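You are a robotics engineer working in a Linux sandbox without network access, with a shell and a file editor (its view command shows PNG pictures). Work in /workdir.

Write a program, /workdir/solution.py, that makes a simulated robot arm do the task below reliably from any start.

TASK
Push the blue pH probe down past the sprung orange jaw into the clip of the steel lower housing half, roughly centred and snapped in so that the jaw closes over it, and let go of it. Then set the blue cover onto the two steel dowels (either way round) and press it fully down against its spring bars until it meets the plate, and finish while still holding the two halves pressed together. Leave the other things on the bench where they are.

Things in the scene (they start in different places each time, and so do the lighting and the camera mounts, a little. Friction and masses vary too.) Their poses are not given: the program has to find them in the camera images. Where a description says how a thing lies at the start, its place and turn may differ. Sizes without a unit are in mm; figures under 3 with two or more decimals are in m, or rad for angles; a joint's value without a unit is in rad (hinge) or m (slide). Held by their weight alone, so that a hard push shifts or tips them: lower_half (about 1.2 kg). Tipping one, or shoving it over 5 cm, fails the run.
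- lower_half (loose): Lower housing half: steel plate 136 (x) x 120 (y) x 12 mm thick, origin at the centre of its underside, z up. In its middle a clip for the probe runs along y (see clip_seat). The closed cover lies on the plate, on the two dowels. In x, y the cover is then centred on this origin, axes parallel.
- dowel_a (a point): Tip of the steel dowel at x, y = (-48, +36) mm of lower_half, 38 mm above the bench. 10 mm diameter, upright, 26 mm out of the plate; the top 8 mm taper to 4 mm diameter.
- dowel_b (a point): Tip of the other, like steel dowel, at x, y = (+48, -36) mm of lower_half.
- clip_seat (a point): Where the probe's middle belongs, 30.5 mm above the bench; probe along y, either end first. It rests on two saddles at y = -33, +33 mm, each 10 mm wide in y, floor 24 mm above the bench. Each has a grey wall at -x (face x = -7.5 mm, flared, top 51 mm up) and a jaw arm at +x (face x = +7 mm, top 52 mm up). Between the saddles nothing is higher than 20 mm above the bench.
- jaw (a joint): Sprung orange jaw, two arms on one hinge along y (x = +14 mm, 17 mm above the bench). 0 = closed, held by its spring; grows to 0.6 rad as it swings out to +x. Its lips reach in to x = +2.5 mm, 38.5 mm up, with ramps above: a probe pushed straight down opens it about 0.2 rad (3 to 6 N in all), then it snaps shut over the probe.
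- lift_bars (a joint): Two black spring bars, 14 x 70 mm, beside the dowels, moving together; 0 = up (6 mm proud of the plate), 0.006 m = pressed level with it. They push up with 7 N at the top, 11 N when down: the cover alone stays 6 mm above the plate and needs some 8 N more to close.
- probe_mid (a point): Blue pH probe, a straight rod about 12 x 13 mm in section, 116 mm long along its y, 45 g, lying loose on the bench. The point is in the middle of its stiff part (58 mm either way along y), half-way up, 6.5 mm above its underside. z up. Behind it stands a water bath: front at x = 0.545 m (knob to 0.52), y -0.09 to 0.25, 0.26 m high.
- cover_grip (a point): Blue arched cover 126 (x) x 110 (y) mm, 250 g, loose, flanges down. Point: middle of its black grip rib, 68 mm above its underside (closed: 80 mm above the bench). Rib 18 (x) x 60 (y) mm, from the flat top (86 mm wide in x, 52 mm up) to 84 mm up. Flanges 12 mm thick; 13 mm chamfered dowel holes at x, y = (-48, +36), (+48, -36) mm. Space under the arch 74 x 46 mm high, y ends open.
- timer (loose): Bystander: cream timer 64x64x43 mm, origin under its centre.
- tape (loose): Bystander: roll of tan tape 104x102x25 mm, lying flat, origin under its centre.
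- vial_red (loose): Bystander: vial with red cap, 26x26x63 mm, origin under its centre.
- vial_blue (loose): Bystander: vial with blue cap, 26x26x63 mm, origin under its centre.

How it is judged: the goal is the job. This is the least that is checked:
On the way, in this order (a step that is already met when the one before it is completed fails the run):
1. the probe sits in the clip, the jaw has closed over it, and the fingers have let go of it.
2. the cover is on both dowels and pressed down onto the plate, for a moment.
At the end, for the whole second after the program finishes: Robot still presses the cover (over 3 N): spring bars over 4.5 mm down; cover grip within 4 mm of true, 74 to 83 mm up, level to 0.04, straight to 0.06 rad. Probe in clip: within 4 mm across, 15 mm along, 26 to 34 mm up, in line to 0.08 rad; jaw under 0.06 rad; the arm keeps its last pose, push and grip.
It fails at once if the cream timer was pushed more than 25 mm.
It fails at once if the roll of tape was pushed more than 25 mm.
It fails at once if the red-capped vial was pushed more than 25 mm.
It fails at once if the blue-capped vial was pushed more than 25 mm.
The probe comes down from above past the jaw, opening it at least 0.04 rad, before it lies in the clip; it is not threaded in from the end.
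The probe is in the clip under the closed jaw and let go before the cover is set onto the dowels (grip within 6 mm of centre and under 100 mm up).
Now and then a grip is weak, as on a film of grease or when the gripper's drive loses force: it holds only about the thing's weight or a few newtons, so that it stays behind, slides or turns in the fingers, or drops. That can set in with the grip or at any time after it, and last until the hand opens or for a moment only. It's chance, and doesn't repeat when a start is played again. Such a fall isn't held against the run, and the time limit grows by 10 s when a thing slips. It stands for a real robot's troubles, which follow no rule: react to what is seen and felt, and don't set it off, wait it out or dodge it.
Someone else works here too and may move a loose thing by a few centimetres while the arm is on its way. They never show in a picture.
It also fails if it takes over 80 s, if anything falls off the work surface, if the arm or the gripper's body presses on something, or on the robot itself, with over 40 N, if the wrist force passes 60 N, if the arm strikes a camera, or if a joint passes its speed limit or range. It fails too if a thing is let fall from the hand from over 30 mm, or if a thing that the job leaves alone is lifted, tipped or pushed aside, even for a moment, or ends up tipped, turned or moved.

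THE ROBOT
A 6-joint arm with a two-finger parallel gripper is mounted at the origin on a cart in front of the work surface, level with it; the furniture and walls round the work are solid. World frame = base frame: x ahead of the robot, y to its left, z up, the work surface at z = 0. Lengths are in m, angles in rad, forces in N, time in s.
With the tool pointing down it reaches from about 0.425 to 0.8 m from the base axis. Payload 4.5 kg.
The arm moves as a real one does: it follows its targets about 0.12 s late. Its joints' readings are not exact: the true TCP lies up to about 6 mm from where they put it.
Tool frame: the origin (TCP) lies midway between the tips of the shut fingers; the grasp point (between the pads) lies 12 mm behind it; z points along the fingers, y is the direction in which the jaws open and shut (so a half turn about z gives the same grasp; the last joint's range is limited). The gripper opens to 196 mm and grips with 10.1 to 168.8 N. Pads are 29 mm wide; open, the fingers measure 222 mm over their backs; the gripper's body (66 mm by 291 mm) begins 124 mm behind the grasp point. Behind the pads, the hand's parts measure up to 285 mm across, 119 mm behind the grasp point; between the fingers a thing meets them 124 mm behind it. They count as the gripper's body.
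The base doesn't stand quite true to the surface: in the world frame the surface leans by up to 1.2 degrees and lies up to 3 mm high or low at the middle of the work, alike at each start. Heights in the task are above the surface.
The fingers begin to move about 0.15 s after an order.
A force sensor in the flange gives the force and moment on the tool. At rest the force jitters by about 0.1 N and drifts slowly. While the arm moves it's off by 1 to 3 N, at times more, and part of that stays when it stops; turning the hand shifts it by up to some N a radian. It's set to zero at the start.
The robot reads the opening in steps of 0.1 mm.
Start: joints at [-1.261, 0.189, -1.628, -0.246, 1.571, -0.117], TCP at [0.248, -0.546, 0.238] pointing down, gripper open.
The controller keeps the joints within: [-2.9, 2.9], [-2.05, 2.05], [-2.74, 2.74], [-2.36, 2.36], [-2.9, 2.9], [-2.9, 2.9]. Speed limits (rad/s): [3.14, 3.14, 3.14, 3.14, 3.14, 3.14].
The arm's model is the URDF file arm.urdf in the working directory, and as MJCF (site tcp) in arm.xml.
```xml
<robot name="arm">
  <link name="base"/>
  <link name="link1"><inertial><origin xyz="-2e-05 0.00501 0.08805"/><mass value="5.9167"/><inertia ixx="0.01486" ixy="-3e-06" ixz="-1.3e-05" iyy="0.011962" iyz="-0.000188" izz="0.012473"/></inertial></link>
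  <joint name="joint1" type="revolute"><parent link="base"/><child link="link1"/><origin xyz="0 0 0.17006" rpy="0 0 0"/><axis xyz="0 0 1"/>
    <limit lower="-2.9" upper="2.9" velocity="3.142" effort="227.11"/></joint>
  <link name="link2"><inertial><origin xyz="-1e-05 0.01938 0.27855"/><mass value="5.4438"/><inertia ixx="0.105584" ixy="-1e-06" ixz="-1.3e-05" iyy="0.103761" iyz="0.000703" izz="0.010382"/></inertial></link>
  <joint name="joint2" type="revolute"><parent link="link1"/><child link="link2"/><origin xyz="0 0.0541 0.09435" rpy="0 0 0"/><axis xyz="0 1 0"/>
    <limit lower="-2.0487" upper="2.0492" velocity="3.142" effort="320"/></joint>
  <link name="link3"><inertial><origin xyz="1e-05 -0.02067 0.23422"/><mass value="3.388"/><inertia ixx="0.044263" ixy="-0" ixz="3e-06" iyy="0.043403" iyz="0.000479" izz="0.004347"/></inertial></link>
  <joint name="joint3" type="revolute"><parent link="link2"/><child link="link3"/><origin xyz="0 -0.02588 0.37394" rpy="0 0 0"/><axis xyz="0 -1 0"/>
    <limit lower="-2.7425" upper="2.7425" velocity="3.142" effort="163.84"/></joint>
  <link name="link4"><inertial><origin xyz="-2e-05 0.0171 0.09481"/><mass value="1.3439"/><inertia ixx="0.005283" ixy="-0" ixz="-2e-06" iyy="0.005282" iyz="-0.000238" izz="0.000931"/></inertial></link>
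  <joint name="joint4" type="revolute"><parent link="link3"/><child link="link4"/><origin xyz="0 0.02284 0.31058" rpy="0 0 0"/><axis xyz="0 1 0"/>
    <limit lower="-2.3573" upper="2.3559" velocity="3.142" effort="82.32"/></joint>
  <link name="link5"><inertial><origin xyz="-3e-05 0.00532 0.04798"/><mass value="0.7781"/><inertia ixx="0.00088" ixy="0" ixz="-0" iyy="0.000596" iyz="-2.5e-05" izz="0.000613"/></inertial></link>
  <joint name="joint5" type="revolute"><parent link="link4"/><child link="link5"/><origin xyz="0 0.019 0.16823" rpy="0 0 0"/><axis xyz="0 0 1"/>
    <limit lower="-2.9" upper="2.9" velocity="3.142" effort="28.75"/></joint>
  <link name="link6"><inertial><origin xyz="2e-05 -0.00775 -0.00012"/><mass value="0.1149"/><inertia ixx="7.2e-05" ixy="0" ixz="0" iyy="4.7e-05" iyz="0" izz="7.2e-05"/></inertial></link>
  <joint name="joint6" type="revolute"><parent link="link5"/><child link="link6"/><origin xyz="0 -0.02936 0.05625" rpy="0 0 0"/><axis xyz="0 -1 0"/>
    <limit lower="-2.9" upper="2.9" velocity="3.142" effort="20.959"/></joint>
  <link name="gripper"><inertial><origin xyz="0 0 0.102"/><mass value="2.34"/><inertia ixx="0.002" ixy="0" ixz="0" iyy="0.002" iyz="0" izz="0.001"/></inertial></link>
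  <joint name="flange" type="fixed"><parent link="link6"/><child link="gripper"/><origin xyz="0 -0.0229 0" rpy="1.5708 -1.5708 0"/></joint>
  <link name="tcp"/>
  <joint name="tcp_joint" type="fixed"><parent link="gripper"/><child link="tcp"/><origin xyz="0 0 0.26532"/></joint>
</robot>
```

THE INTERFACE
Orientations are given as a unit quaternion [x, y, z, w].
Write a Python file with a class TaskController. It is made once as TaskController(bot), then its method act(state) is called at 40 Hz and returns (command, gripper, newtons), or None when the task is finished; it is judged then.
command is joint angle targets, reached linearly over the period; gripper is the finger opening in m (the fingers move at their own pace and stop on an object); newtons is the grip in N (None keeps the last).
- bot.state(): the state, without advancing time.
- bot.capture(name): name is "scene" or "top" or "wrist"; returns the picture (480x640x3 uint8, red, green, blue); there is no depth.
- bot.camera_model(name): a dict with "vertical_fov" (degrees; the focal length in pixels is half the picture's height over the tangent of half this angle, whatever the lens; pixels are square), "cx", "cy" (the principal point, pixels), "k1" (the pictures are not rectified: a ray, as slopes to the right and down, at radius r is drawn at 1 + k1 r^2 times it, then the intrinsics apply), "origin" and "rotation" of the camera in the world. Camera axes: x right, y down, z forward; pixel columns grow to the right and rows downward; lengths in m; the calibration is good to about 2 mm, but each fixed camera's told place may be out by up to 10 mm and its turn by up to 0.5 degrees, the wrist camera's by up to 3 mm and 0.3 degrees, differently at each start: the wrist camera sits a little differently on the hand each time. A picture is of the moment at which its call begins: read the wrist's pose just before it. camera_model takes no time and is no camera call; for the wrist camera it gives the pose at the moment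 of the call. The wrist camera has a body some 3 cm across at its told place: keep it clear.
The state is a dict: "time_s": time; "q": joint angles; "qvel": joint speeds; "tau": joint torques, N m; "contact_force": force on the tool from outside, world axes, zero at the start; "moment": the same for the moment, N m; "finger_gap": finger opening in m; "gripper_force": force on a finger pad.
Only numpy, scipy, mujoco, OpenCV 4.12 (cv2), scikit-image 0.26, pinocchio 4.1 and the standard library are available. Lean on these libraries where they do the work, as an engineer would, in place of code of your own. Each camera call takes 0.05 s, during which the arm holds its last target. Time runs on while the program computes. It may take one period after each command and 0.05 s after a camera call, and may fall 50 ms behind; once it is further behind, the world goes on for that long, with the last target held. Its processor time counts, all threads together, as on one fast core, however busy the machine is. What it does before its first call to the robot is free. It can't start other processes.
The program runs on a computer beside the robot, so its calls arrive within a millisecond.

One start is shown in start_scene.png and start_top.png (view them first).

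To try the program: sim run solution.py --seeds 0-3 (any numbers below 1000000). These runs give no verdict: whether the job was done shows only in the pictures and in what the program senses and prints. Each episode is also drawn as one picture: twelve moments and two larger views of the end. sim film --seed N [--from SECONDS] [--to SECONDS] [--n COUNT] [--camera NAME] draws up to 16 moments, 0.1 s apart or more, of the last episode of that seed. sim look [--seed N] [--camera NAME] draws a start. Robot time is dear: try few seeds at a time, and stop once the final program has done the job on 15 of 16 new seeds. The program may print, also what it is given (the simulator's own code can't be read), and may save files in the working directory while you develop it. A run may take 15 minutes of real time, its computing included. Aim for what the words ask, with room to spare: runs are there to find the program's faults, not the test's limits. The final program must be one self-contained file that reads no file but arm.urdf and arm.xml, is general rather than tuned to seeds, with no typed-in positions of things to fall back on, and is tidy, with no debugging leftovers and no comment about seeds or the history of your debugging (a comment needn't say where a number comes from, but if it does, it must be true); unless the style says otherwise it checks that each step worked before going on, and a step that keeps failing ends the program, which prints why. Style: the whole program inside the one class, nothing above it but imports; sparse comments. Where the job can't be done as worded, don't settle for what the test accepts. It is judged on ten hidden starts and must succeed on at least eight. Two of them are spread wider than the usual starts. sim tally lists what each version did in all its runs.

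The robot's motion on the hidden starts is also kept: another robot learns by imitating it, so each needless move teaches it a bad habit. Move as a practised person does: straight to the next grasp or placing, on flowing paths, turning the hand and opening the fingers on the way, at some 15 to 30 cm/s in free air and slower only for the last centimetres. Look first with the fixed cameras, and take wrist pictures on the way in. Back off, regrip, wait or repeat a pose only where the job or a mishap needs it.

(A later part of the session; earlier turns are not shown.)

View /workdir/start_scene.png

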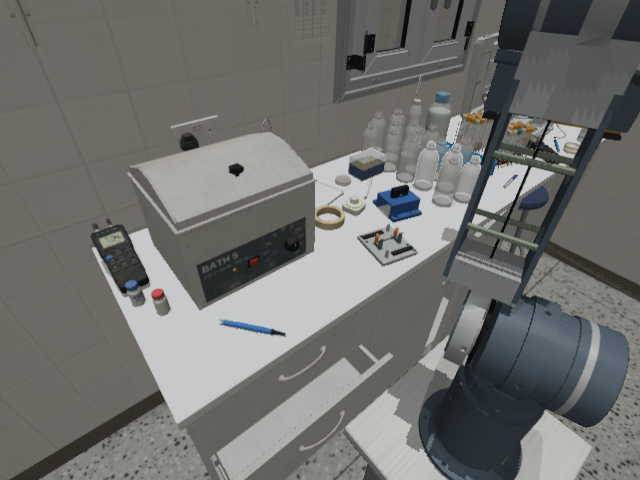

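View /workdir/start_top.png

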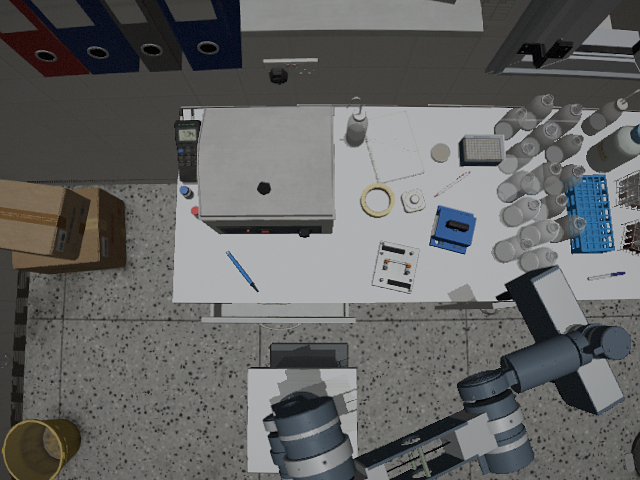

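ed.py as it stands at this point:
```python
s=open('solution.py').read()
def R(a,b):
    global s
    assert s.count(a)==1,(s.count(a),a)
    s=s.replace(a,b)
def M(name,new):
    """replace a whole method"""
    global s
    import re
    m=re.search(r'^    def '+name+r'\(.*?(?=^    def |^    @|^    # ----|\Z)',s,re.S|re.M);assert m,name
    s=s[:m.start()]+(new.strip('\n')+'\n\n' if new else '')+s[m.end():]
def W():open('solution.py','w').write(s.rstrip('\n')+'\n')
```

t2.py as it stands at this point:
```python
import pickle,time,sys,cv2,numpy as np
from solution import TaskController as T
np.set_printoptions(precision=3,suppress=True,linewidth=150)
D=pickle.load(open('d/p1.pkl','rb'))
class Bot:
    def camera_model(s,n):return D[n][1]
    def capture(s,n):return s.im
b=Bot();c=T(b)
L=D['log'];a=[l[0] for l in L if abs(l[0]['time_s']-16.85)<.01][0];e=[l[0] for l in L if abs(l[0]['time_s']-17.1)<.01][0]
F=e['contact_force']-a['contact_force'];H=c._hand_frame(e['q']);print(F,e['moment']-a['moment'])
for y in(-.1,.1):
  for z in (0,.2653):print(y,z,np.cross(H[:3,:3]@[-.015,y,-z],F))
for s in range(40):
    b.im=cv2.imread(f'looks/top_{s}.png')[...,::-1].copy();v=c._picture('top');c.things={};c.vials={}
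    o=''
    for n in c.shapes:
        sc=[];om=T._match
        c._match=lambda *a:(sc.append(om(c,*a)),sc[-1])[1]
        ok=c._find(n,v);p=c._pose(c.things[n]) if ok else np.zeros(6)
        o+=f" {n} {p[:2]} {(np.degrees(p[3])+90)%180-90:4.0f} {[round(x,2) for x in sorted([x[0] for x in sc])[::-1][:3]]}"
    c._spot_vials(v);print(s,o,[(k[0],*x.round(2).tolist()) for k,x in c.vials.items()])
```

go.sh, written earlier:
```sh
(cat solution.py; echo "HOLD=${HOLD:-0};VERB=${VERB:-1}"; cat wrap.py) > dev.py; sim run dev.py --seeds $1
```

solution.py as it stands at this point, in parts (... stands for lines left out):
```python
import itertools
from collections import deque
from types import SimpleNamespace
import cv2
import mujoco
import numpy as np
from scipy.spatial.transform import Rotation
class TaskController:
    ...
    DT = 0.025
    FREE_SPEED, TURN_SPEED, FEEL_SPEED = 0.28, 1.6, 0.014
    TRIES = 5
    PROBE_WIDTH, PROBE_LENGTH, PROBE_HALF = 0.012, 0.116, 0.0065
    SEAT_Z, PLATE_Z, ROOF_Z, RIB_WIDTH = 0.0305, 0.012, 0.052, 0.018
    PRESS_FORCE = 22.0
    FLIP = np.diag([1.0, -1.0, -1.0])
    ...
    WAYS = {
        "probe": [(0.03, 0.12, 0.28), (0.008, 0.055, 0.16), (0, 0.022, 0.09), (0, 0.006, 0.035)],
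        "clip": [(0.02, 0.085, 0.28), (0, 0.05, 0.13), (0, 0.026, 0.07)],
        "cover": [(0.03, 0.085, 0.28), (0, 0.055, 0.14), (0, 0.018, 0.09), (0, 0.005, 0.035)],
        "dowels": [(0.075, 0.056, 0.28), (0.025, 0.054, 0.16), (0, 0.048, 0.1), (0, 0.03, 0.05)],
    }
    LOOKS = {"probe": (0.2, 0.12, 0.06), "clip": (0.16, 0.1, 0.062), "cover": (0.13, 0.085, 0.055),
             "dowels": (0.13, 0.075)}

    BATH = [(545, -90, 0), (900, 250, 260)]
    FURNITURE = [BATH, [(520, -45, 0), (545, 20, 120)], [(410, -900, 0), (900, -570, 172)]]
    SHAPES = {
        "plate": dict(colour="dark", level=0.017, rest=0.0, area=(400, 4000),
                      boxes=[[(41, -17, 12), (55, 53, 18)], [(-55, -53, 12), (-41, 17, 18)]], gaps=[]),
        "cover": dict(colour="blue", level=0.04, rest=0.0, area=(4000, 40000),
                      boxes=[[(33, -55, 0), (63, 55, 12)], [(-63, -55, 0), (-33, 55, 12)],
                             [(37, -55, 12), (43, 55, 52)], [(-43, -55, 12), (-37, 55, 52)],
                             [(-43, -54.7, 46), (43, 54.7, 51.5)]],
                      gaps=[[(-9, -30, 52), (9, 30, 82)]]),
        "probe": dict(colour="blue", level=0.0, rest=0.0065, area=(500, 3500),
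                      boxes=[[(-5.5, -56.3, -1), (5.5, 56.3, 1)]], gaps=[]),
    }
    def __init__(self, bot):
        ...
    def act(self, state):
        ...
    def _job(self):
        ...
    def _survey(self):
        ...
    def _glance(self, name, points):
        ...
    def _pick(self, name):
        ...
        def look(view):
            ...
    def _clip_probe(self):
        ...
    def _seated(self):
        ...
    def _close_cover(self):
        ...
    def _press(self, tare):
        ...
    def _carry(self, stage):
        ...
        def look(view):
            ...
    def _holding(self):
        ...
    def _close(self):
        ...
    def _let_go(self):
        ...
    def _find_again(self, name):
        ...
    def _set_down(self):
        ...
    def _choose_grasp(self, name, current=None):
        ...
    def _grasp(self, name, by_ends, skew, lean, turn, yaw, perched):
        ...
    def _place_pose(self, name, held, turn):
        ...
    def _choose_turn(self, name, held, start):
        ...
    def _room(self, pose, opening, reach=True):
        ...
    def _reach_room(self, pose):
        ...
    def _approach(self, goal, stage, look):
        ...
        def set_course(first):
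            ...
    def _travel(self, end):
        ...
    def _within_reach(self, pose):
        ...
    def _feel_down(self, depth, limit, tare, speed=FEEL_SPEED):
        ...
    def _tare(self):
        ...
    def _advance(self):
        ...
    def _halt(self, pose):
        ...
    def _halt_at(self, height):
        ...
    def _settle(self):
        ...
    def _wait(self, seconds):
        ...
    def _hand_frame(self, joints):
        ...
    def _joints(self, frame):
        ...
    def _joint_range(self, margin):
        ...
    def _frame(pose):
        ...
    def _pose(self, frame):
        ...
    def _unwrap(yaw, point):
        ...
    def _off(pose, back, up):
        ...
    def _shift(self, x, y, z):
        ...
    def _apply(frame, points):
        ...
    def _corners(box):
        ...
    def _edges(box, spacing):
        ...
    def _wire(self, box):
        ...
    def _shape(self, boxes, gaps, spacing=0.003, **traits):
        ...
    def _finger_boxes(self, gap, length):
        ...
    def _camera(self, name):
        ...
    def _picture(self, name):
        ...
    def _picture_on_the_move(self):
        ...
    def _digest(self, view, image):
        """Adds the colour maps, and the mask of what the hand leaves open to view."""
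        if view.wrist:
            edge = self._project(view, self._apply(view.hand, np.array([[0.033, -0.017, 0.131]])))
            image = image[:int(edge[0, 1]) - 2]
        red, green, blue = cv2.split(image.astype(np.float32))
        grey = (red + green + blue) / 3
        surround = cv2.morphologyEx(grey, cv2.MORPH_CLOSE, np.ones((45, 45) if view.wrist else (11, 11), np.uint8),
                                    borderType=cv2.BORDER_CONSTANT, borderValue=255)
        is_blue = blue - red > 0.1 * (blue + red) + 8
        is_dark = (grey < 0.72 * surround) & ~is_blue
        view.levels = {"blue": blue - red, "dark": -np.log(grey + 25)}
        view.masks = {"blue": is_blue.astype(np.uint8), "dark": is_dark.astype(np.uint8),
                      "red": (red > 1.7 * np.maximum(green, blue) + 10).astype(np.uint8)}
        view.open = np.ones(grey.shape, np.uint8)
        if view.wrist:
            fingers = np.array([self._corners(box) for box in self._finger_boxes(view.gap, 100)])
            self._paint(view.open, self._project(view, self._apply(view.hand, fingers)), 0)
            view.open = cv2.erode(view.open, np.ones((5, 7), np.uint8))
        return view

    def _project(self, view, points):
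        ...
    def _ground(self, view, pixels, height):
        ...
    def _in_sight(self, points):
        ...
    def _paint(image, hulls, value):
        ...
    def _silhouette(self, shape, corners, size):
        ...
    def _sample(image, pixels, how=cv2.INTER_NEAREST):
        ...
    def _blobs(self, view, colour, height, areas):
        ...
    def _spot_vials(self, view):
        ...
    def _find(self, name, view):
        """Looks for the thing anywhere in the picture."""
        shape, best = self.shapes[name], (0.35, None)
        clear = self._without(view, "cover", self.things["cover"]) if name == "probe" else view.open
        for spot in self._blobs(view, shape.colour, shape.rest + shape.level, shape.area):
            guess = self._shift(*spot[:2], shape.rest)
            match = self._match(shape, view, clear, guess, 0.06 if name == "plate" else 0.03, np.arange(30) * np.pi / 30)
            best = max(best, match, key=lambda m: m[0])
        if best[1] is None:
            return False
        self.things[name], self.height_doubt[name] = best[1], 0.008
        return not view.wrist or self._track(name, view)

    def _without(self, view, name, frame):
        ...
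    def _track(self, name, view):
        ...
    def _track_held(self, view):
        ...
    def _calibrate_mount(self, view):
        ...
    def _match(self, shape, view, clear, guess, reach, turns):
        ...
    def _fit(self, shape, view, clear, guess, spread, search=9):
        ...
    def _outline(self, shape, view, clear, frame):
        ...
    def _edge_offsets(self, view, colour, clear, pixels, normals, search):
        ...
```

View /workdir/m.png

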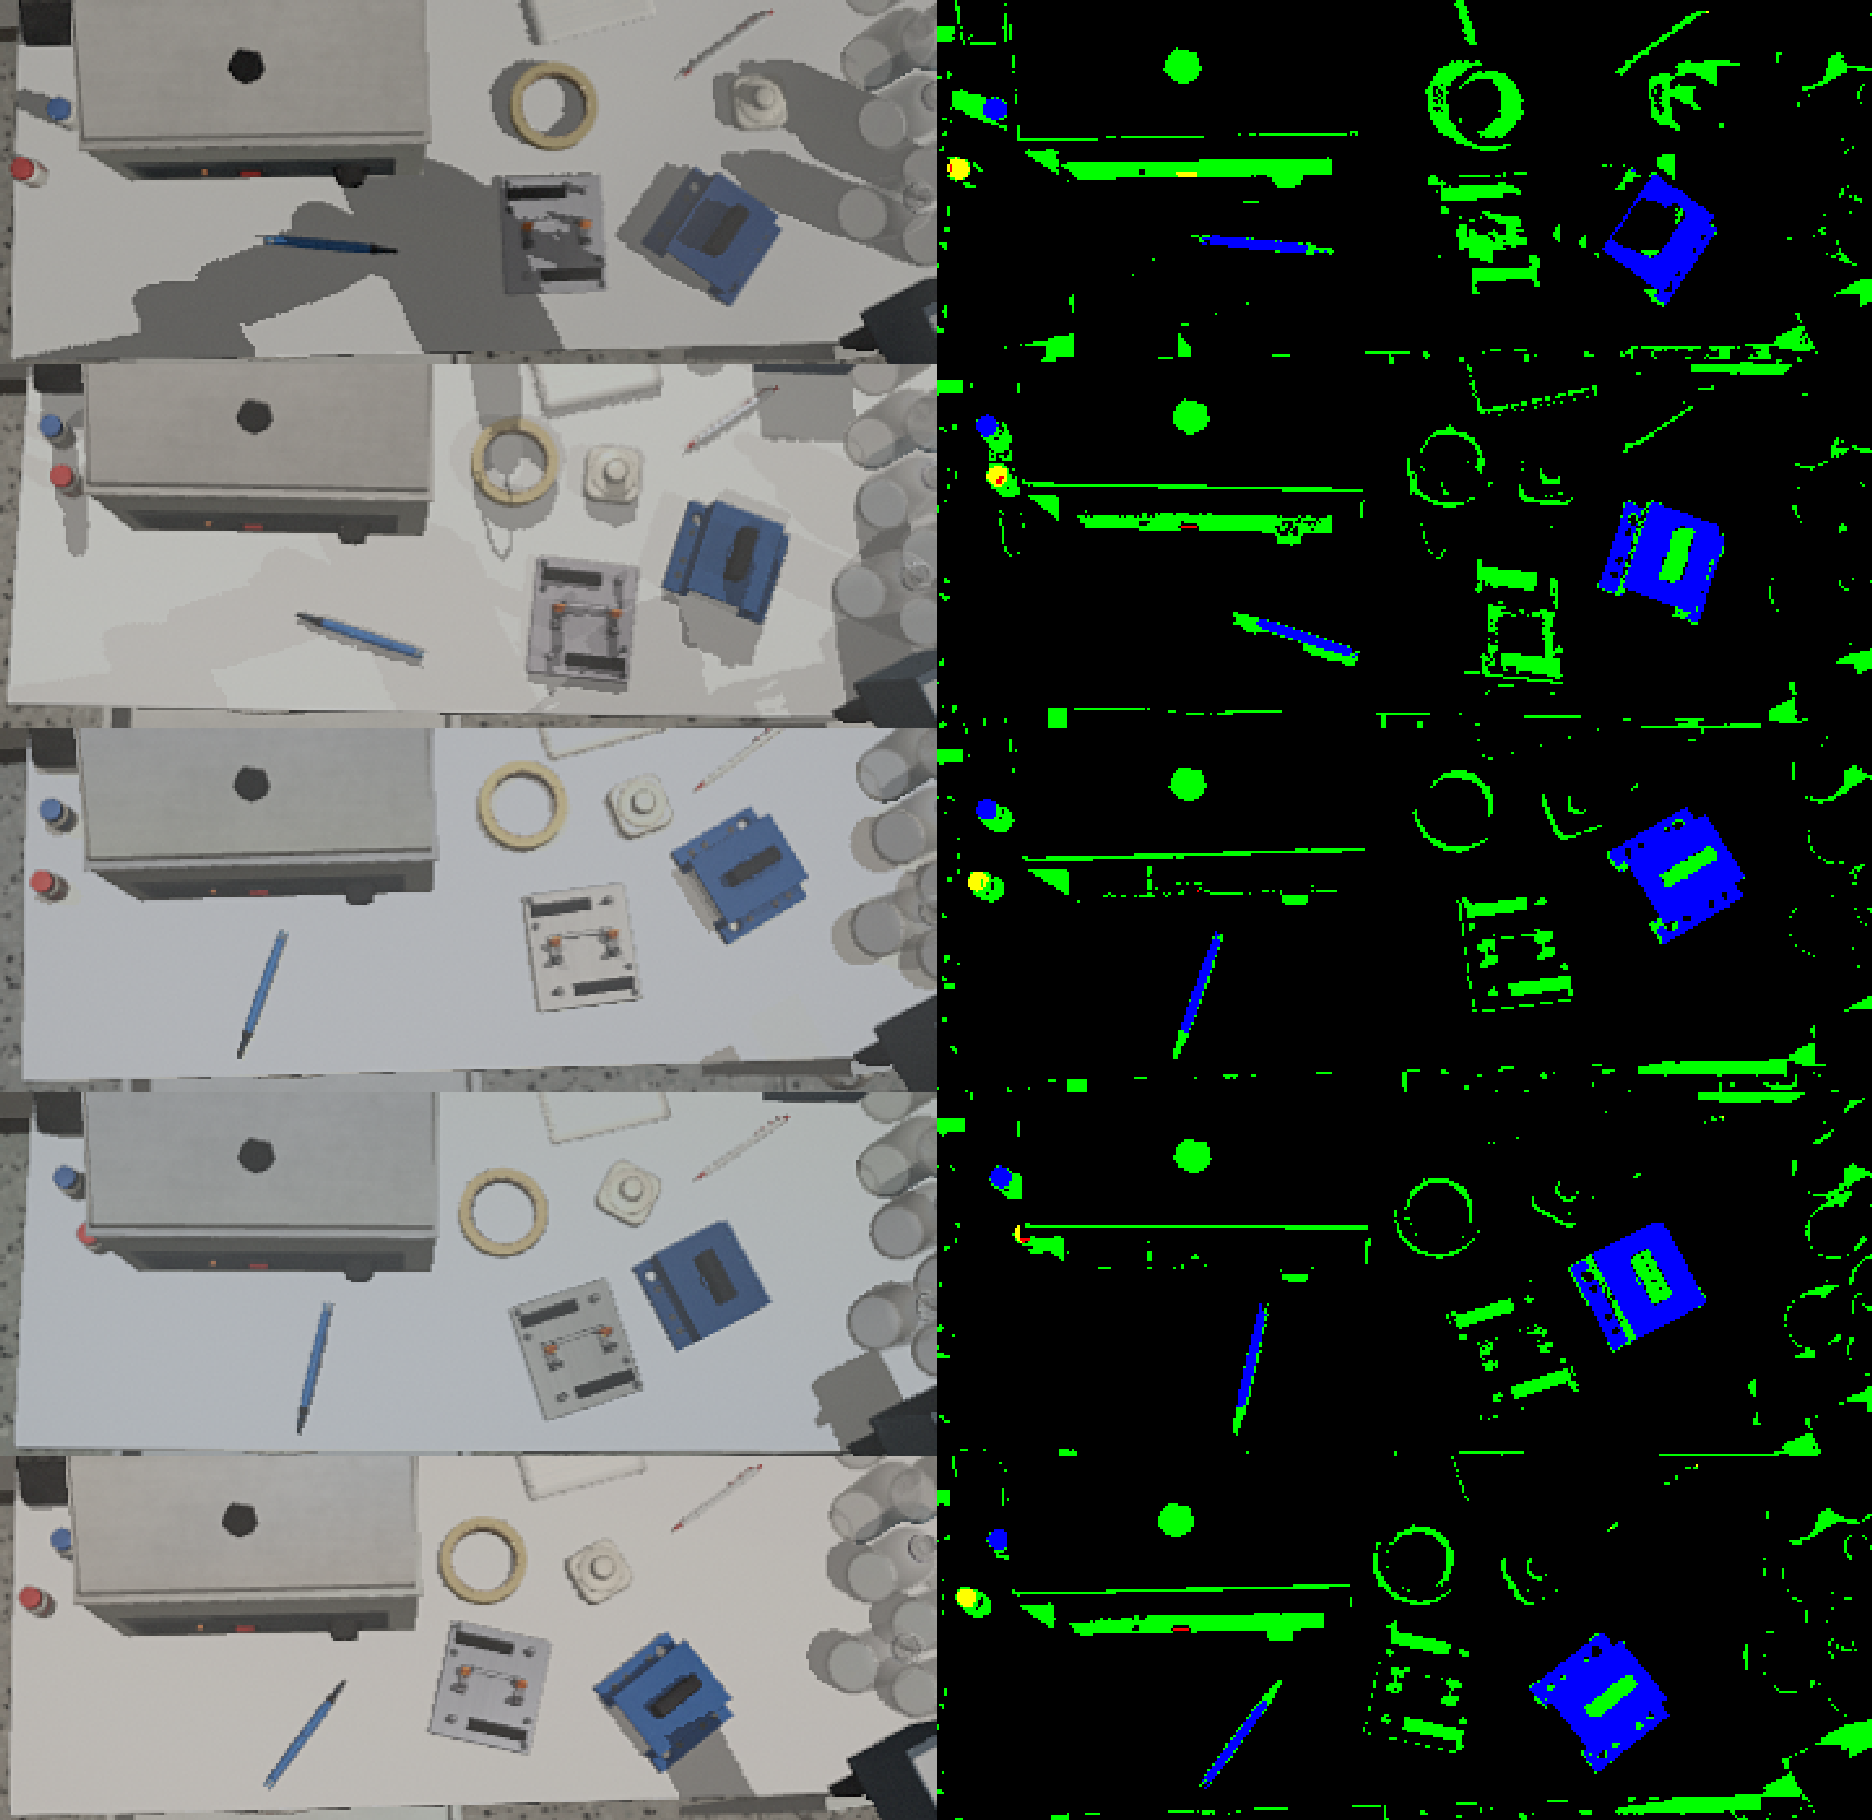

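```bash
cd /workdir; python - <<'E'
from ed import *
R('''        red, green, blue = cv2.split(image.astype(np.float32))
''','''        pixels = image[::8, ::8].reshape(-1, 3)
        white = np.median(pixels[pixels.min(1) >= np.percentile(pixels.min(1), 92)], axis=0)
        red, green, blue = (image[..., i] * np.float32(white.mean() / white[i]) for i in range(3))
''')
R("0.1 * (blue + red) + 8","0.08 * (blue + red) + 6")
R("area=(400, 4000)","area=(500, 12000)")
R('''            guess = self._shift(*spot[:2], shape.rest)
            match = self._match(shape, view, clear, guess, 0.06 if name == "plate" else 0.03, np.arange(30) * np.pi / 30)
''','''            guess = self._shift(*spot[:2], shape.rest)
            if best[0] > 0.65 and np.linalg.norm(guess[:2, 3] - best[1][:2, 3]) < 0.08:
                continue
            match = self._match(shape, view, clear, guess, 0.06 if name == "plate" else 0.03, np.arange(30) * np.pi / 30)
''')
W()
E
time python t2.py | sed -n '26p;31p'; sh go.sh 20; sh go.sh 24-25
```

```text
20  plate [ 0.479 -0.227]    0 [0.68, 0.43, 0.43] cover [ 0.473 -0.416]   54 [0.53] probe [0.474 0.04 ]   -6 [0.81, 0.18] [('r', 0.56, 0.38), ('b', 0.63, 0.34)]
25  plate [ 0.451 -0.262]   -6 [0.67, 0.35, 0.33] cover [ 0.517 -0.437]   66 [0.83] probe [ 0.438 -0.014]  -18 [0.82, 0.17] [('r', 0.63, 0.34), ('b', 0.69, 0.35)]
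seed 20: ran (26.06 s, 0.48 s of it while the program computed)
  peaks (forces smoothed over 0.04 s; joint_speed as a share of its limit): {'wrist_N': 33.68, 'joint_speed': 0.53}; upsets: ['probe was moved 26 mm at 2.2 s']
  printed:
    8.1 s: the probe did not come to rest on the saddles
    12.2 s: the fingers landed on something at the probe
    15.9 s: the fingers landed on something at the probe
    19.6 s: the fingers landed on something at the probe
    23.4 s: the fingers landed on something at the probe
    Stopped: the probe failed 5 times, last: the fingers landed on something at the probe
    saved r1
    0.00 mount (0.73, 61, 0.4) [ 0.6  1.8 -3.8  0.1  0.   0. ] {}
    0.00 find plate True [ 473.1 -251.9    0.     0.     0.     0. ]
    0.00 find cover True [ 469.  -442.1    0.    54.     0.     0. ]
    0.00 find probe True [ 466.2   16.5    6.5 -186.     0.     0. ]
    0.00 grasp probe ends [466.2  16.5   2.2  -6.   -8.    0. ] room 25 open 142 draw 0 cpu 0.024
    1.41 track plate True 0.53 (0.78, 72, 1.4) [ 474.2 -254.4   -5.6   -0.6    0.    -0. ] hand [ 300.3 -390.5  206.9  -49.2]
    1.41 grasp probe ends [466.2  16.5   2.2  -6.   -8.    0. ] room 25 open 142 draw 0 cpu 0.028
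    2.56 track probe True 0.68 (0.97, 68, 2.8) [447.5  41.9   4.  172.6  -0.    0. ] hand [400.8 -90.5 146.1 -17.5]
    2.56 grasp probe ends [447.5  41.9  -2.5  -7.4   0.   -0. ] room 11 open 142 draw 0 cpu 0.000
    3.11 track probe True 0.86 (0.98, 82, 2.1) [445.8  38.6   6.1 172.5  -0.    0. ] hand [425.1  36.6 112.4  -7.2]
    3.11 grasp probe ends [445.8  38.6  -0.4  -7.5   0.   -0. ] room 13 open 142 draw 0 cpu 0.004
    3.56 track probe True 0.85 (0.94, 79, 1.7) [446.   38.7   7.  172.7  -0.    0. ] hand [438.9  40.7  54.1  -7.4]
    3.56 grasp probe ends [446.   38.7   0.5  -7.3   0.   -0. ] room 13 open 142 draw 0 cpu 0.000
    4.63 feel True dz 2.4 z 2.9 [-18.   -6.5  24.8]
    5.01 closed 0.115776 25.149192055905587
    6.33 held (0.92, 35, 0.3) [   1.2    0.     6.5 -179.6    0.    -0. ]
    6.33 track plate True 0.67 (1.0, 96, 0.6) [ 470.4 -243.6   -2.3   -0.1    0.    -0. ] hand [ 451.  -128.6   99.    -3.5]
    6.58 held (0.9, 36, 0.3) [   1.    -0.     6.5 -179.6    0.    -0. ]
    6.58 track plate True 0.43 (1.0, 56, 1.1) [ 471.2 -243.4   -2.8    0.     0.    -0. ] hand [ 452.7 -198.2  102.    -1.9]
    7.08 held (0.89, 33, 0.3) [   1.1    0.     6.5 -179.6    0.    -0. ]
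    7.08 track plate True 0.34 (1.0, 56, 1.3) [ 471.7 -243.6   -3.3    0.2    0.    -0. ] hand [ 464.8 -243.9   78.2   -0.4]
    7.83 feel True dz 19.9 z 40.5 [-5.  -2.4 11.4]
    9.18 track plate True 0.73 (0.99, 111, 0.8) [ 471.3 -242.8   -3.3   -0.2    0.    -0. ] hand [ 431.6 -242.3  198.4   -0.1]
    9.18 track probe True 0.91 (0.93, 78, 7.9) [ 467.4 -244.6    7.    -0.3   -0.    -0. ] hand [ 431.6 -242.3  198.4   -0.1]
    9.18 find probe True [ 467.4 -244.6    7.    -0.3   -0.    -0. ]
    9.18 grasp probe side [ 467.4 -244.6    0.5   89.7    0.    -0. ] room 66 open 38 draw 0 cpu 0.000
    9.61 track probe True 0.88 (0.93, 78, 7.9) [ 467.2 -245.1    7.6   -0.3   -0.    -0. ] hand [ 433.4 -245.3  195.6    6.6]
    9.61 grasp probe side [ 467.2 -245.1    1.1   89.7    0.    -0. ] room 66 open 38 draw 0 cpu 0.004
    10.58 track probe True 0.89 (0.92, 77, 7.9) [ 467.8 -239.4    9.    -0.4   -0.    -0. ] hand [ 466.5 -271.6  114.2   87.2]
    10.58 grasp probe side [ 467.8 -239.4    2.5   89.6    0.    -0. ] room 63 open 38 draw 0 cpu 0.004
    11.01 track probe True 0.74 (0.97, 68, 7.7) [ 467.6 -230.1   11.3   -0.4   -0.    -0. ] hand [ 467.7 -250.    56.6   89.7]
    11.01 grasp probe side [ 467.6 -230.1    4.8   89.6    0.    -0. ] room 53 open 38 draw 0 cpu 0.000
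    11.23 track probe True 0.68 (0.97, 61, 7.5) [ 467.6 -230.5   13.5   -0.5   -0.    -0. ] hand [ 467.7 -244.2   43.7   89.6]
    11.23 grasp probe side [ 467.6 -230.5    7.    89.5    0.    -0. ] room 54 open 38 draw 0 cpu 0.004
    12.16 feel True dz 11.8 z 18.8 [-2.  -9.8  7.8]
    13.38 track plate True 0.77 (1.0, 107, 0.8) [ 470.3 -242.3   -3.1   -0.1    0.    -0. ] hand [ 467.8 -269.3  197.7   89.5]
    13.38 track probe True 0.93 (0.93, 78, 7.9) [ 467.7 -249.4    7.    -0.2   -0.    -0. ] hand [ 467.8 -269.3  197.7   89.5]
    13.38 find probe True [ 467.7 -249.4    7.    -0.2   -0.    -0. ]
    13.38 grasp probe side [ 467.7 -249.4    0.5   89.8    0.    -0. ] room 65 open 38 draw 0 cpu 0.004
    13.46 track probe True 0.9 (0.93, 78, 7.9) [ 467.7 -249.3    7.6   -0.2   -0.    -0. ] hand [ 467.4 -269.8  198.7   89.5]
    13.46 grasp probe side [ 467.7 -249.3    1.1   89.8    0.    -0. ] room 65 open 38 draw 0 cpu 0.004
    14.36 track probe True 0.94 (0.92, 77, 7.8) [ 467.8 -250.     9.1   -0.4   -0.    -0. ] hand [ 467.5 -275.3  111.1   89.8]
    14.36 grasp probe side [ 467.8 -250.     2.6   89.6    0.    -0. ] room 65 open 38 draw 0 cpu 0.000
    14.73 track probe True 0.84 (0.99, 77, 7.6) [ 467.6 -229.3   11.2   -0.4   -0.    -0. ] hand [ 467.4 -259.2   58.2   89.7]
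    14.73 grasp probe side [ 467.6 -229.3    4.7   89.6    0.    -0. ] room 53 open 38 draw 0 cpu 0.000
    14.93 track probe True 0.8 (0.96, 69, 7.4) [ 467.6 -229.5   13.8   -0.4   -0.    -0. ] hand [ 467.2 -255.    45.    89.6]
    14.93 grasp probe side [ 467.6 -229.5    7.3   89.6    0.    -0. ] room 53 open 38 draw 0 cpu 0.004
    15.91 feel True dz 11.9 z 19.2 [ -1.6 -10.3   4.4]
    17.11 track plate True 0.72 (1.0, 106, 0.8) [ 470.2 -242.2   -2.6    0.1    0.    -0. ] hand [ 467.8 -268.   197.1   89.6]
    17.11 track probe True 0.91 (0.94, 79, 7.9) [ 467.5 -249.5    7.     0.    -0.    -0. ] hand [ 467.8 -268.   197.1   89.6]
    17.11 find probe True [ 467.5 -249.5    7.     0.    -0.    -0. ]
    17.11 grasp probe side [ 467.5 -249.5    0.5   90.     0.    -0. ] room 65 open 38 draw 0 cpu 0.004
    17.18 track probe True 0.89 (0.92, 77, 7.9) [ 467.6 -249.2    7.8   -0.2   -0.    -0. ] hand [ 467.5 -268.6  198.6   89.6]
    17.18 grasp probe side [ 467.6 -249.2    1.3   89.8    0.    -0. ] room 65 open 38 draw 0 cpu 0.000
    18.08 track probe True 0.9 (0.9, 76, 7.8) [ 467.7 -250.     9.2   -0.2   -0.    -0. ] hand [ 467.5 -275.   111.1   89.8]
    18.08 grasp probe side [ 467.7 -250.     2.7   89.8    0.    -0. ] room 65 open 38 draw 0 cpu 0.000
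    18.46 track probe True 0.83 (0.99, 77, 7.6) [ 467.4 -229.3   11.3   -0.3   -0.    -0. ] hand [ 467.3 -259.    58.2   89.8]
    18.46 grasp probe side [ 467.4 -229.3    4.8   89.7    0.    -0. ] room 52 open 38 draw 0 cpu 0.004
    18.68 track probe True 0.78 (0.97, 69, 7.4) [ 467.5 -229.5   13.8   -0.2   -0.    -0. ] hand [ 467.3 -254.6   45.1   89.8]
    18.68 grasp probe side [ 467.5 -229.5    7.3   89.8    0.    -0. ] room 53 open 38 draw 0 cpu 0.000
    19.63 feel True dz 11.9 z 19.2 [ -1.1 -10.9   4.1]
    20.83 track plate True 0.72 (1.0, 106, 0.8) [ 470.  -242.    -2.8    0.1    0.    -0. ] hand [ 467.8 -268.   197.1   89.7]
    20.83 track probe True 0.9 (0.92, 77, 7.9) [ 467.4 -249.4    7.     0.1   -0.    -0. ] hand [ 467.8 -268.   197.1   89.7]
    20.83 find probe True [ 467.4 -249.4    7.     0.1   -0.    -0. ]
    20.83 grasp probe side [ 467.4 -249.4    0.5   90.1    0.    -0. ] room 65 open 38 draw 0 cpu 0.000
    20.91 track probe True 0.9 (0.92, 77, 7.9) [ 467.4 -249.2    7.9   -0.1   -0.    -0. ] hand [ 467.5 -268.6  198.6   89.7]
    20.91 grasp probe side [ 467.4 -249.2    1.4   89.9    0.    -0. ] room 65 open 38 draw 0 cpu 0.000
    21.81 track probe True 0.92 (0.92, 77, 7.8) [ 467.5 -250.     9.3   -0.1   -0.    -0. ] hand [ 467.3 -275.   111.1   89.9]
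    21.81 grasp probe side [ 467.5 -250.     2.8   89.9    0.    -0. ] room 65 open 38 draw 0 cpu 0.000
    22.18 track probe True 0.84 (0.97, 76, 7.6) [ 467.3 -229.1   11.4   -0.1   -0.    -0. ] hand [ 467.1 -259.    58.2   89.9]
    22.18 grasp probe side [ 467.3 -229.1    4.9   89.9    0.    -0. ] room 52 open 38 draw 0 cpu 0.004
    22.41 track probe True 0.79 (0.97, 69, 7.4) [ 467.3 -229.5   13.9   -0.1   -0.    -0. ] hand [ 467.1 -254.6   45.1   89.9]
    22.41 grasp probe side [ 467.3 -229.5    7.4   89.9    0.    -0. ] room 53 open 38 draw 0 cpu 0.004
    23.38 feel True dz 11.3 z 18.7 [-3.6 -9.4  9.9]
    24.61 track plate True 0.75 (1.0, 106, 0.8) [ 468.6 -241.9   -2.8    0.9    0.    -0. ] hand [ 467.7 -268.5  197.9   89.8]
    24.61 track probe True 0.91 (0.95, 80, 7.9) [ 465.9 -249.2    7.     0.9   -0.    -0. ] hand [ 467.7 -268.5  197.9   89.8]
    24.61 find probe True [ 465.9 -249.2    7.     0.9   -0.    -0. ]
seed 20 drawn, picture: /workdir/pics/film_4_20.png
1 run
seed 24: ran (23.68 s, 0.31 s of it while the program computed)
  peaks (forces smoothed over 0.04 s; joint_speed as a share of its limit): {'wrist_N': 29.74, 'joint_speed': 0.66}; upsets: ['probe was moved 35 mm at 2.4 s']
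  printed:
    5.4 s: the grip on the probe is weak
    Probe clipped in, cover pressed down.
    saved r2
    0.00 mount (0.87, 77, 0.3) [-2.1 -0.6 -2.8 -0.1  0.  -0. ] {}
    0.00 find plate True [ 436.5 -274.5    0.     0.     0.     0. ]
    0.00 find cover True [ 434.9 -475.6    0.    96.     0.     0. ]
    0.00 find probe True [489.2 100.7   6.5  36.    0.    0. ]
    0.00 grasp probe side [489.2 100.7   3.2  -8.2 -12.    0. ] room 18 open 75 draw 6 cpu 0.040
    1.41 track plate True 0.71 (1.0, 114, 0.9) [ 442.9 -291.1   -4.5   -0.9    0.    -0. ] hand [ 305.8 -369.7  207.7  -49.9]
    1.41 grasp probe side [489.2 100.7   3.2  -8.2 -12.    0. ] room 18 open 75 draw 6 cpu 0.040
    2.78 track probe True 0.52 (0.98, 54, 7.9) [472.3  61.2   5.9  32.3   0.    0. ] hand [423.7  -8.5 144.7 -18.1]
    2.78 grasp probe side [472.3  61.2   1.6 -11.8  -8.    0. ] room 19 open 75 draw 0 cpu 0.012
    3.38 track probe True 0.77 (0.95, 76, 7.8) [470.5  62.2   5.6  33.1   0.    0. ] hand [448.9  72.3 115.  -11.1]
    3.38 grasp probe side [470.5  62.2   1.3 -11.1  -8.    0. ] room 21 open 75 draw 0 cpu 0.008
    3.83 track probe True 0.59 (0.97, 58, 7.7) [471.1  61.6   5.   32.9   0.    0. ] hand [463.4  62.7  55.4 -11.3]
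    3.83 grasp probe side [471.1  61.6   0.6 -11.3  -8.    0. ] room 20 open 75 draw 0 cpu 0.012
    4.81 feel True dz 3.8 z 4.4 [-9.3 -3.1 15.6]
    5.36 closed 0.012328 11.357907803185299
    6.86 track plate False 0.13 None [ 442.9 -291.1   -4.5   -0.9    0.    -0. ] hand [432.8  69.  198.2 -11.3]
    6.86 track probe True 0.82 (0.98, 82, 3.1) [464.4  62.4  10.3  78.7  -0.    0. ] hand [432.8  69.  198.2 -11.3]
    6.86 find probe True [464.4  62.4  10.3  78.7  -0.    0. ]
    6.86 grasp probe side [464.4  62.4   5.9 -11.3  -8.    0. ] room 27 open 38 draw 0 cpu 0.004
    6.93 track probe True 0.81 (0.98, 82, 2.4) [464.4  62.4  11.2  78.7  -0.    0. ] hand [431.8  69.1 199.4 -11.3]
    6.93 grasp probe side [464.4  62.4   5.7 -11.3  -4.    0. ] room 11 open 38 draw 0 cpu 0.004
    7.78 track probe True 0.8 (0.93, 78, 2.6) [473.5  60.6  11.1  78.5  -0.    0. ] hand [439.2  67.7 118.5 -11.3]
    7.78 grasp probe side [473.5  60.6   6.7 -11.5  -8.    0. ] room 18 open 38 draw 0 cpu 0.004
    8.18 track probe True 0.55 (0.97, 56, 2.8) [473.8  60.9  10.9  78.5  -0.    0. ] hand [462.7  63.2  62.1 -11.4]
    8.18 grasp probe side [473.8  60.9   6.6 -11.5  -8.    0. ] room 18 open 38 draw 0 cpu 0.004
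    9.58 feel True dz -2.2 z 4.5 [-3.8 -2.6  9.5]
    9.96 closed 0.012194 24.967457445454784
    11.51 held (0.94, 30, 0.3) [ 1.7  0.3  4.1 89.7  0.   8. ]
    11.51 track plate False 0.14 None [ 442.9 -291.1   -4.5   -0.9    0.    -0. ] hand [ 454.7 -166.9  102.5   49.9]
    11.81 held (0.91, 29, 0.3) [ 1.8  0.2  4.1 89.8  0.   8. ]
    11.81 track plate False 0.26 (0.21, 10, 1.3) [ 442.9 -291.1   -4.5   -0.9    0.    -0. ] hand [ 448.1 -249.6  105.5   72.4]
    12.28 held (0.94, 30, 0.3) [ 1.5  0.2  4.2 89.8  0.   8. ]
    12.28 track plate True 0.57 (1.0, 82, 0.5) [ 439.2 -287.3   -3.4   -0.7    0.     0. ] hand [ 442.5 -296.4   79.4   88.9]
    13.63 feel True dz 4.3 z 27.0 [ 1.6  0.3 10.3]
    13.86 grasp cover side [ 434.9 -475.6   52.     6.     0.     0. ] room 11 open 44 draw 0 cpu 0.001
    14.88 track plate True 0.67 (1.0, 103, 0.6) [ 441.1 -287.5   -3.4   -0.6    0.    -0. ] hand [ 427.6 -355.9  119.2   59.5]
    14.88 track probe True 0.75 (0.86, 72, 2.1) [ 441.9 -297.    30.  -180.8    0.2    0. ] hand [ 427.6 -355.9  119.2   59.5]
    14.88 grasp cover side [ 434.9 -475.6   52.     6.     0.     0. ] room 11 open 44 draw 0 cpu 0.004
    14.98 track cover False 0.11 None [ 434.9 -475.6    0.    96.     0.     0. ] hand [ 423.8 -376.9  122.5   50.5]
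    15.61 track cover True 0.66 (0.95, 125, 3.6) [ 438.6 -491.1   -5.2   97.    -0.     0. ] hand [ 412.8 -474.1  131.4    7.9]
    15.61 grasp cover side [ 438.6 -491.1   46.8    7.     0.     0. ] room 6 open 44 draw 0 cpu 0.004
    16.18 track cover True 0.51 (1.0, 94, 1.9) [ 438.3 -491.    -5.4   97.    -0.     0. ] hand [ 436.4 -489.2   98.2    6.9]
    16.18 grasp cover side [ 438.3 -491.    46.6    7.     0.     0. ] room 6 open 44 draw 0 cpu 0.000
    16.98 feel True dz 5.1 z 51.6 [-2.7  1.6 13.7]
    17.36 closed 0.017822 59.91327303898288
    18.56 held (0.95, 89, 1.3) [  0.9   1.  -54.7  89.9   0.    0. ]
    18.56 track plate True 0.63 (1.0, 81, 0.6) [ 441.5 -287.6   -2.9   -0.6    0.    -0. ] hand [ 439.3 -400.7  113.1   65.1]
    19.01 held (0.95, 90, 1.2) [  1.1   1.  -55.7  90.1  -0.    0. ]
    19.01 track plate True 0.29 (1.0, 42, 0.9) [ 439.9 -287.8   -3.1   -0.7    0.    -0. ] hand [ 441.6 -334.2  117.9   89.2]
    21.13 feel False dz 1.6 z 66.2 [0.3 0.7 8.2]
    22.38 press True dz 0.3 [-6.3  5.2 20.5] tilt [-1.31, 0.5]
seed 25: stopped at 4.66 s: the force at the wrist passed 60 N (4.66 s, 0.38 s of it while the program computed)
  peaks (forces smoothed over 0.04 s; joint_speed as a share of its limit): {'wrist_N': 60.97, 'joint_speed': 0.27}
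seed 24 drawn, picture: /workdir/pics/film_6_24.png
seed 25 drawn, picture: /workdir/pics/film_6_25.png
2 run

real	0m14.059s
user	0m14.576s
sys	0m0.071s
```

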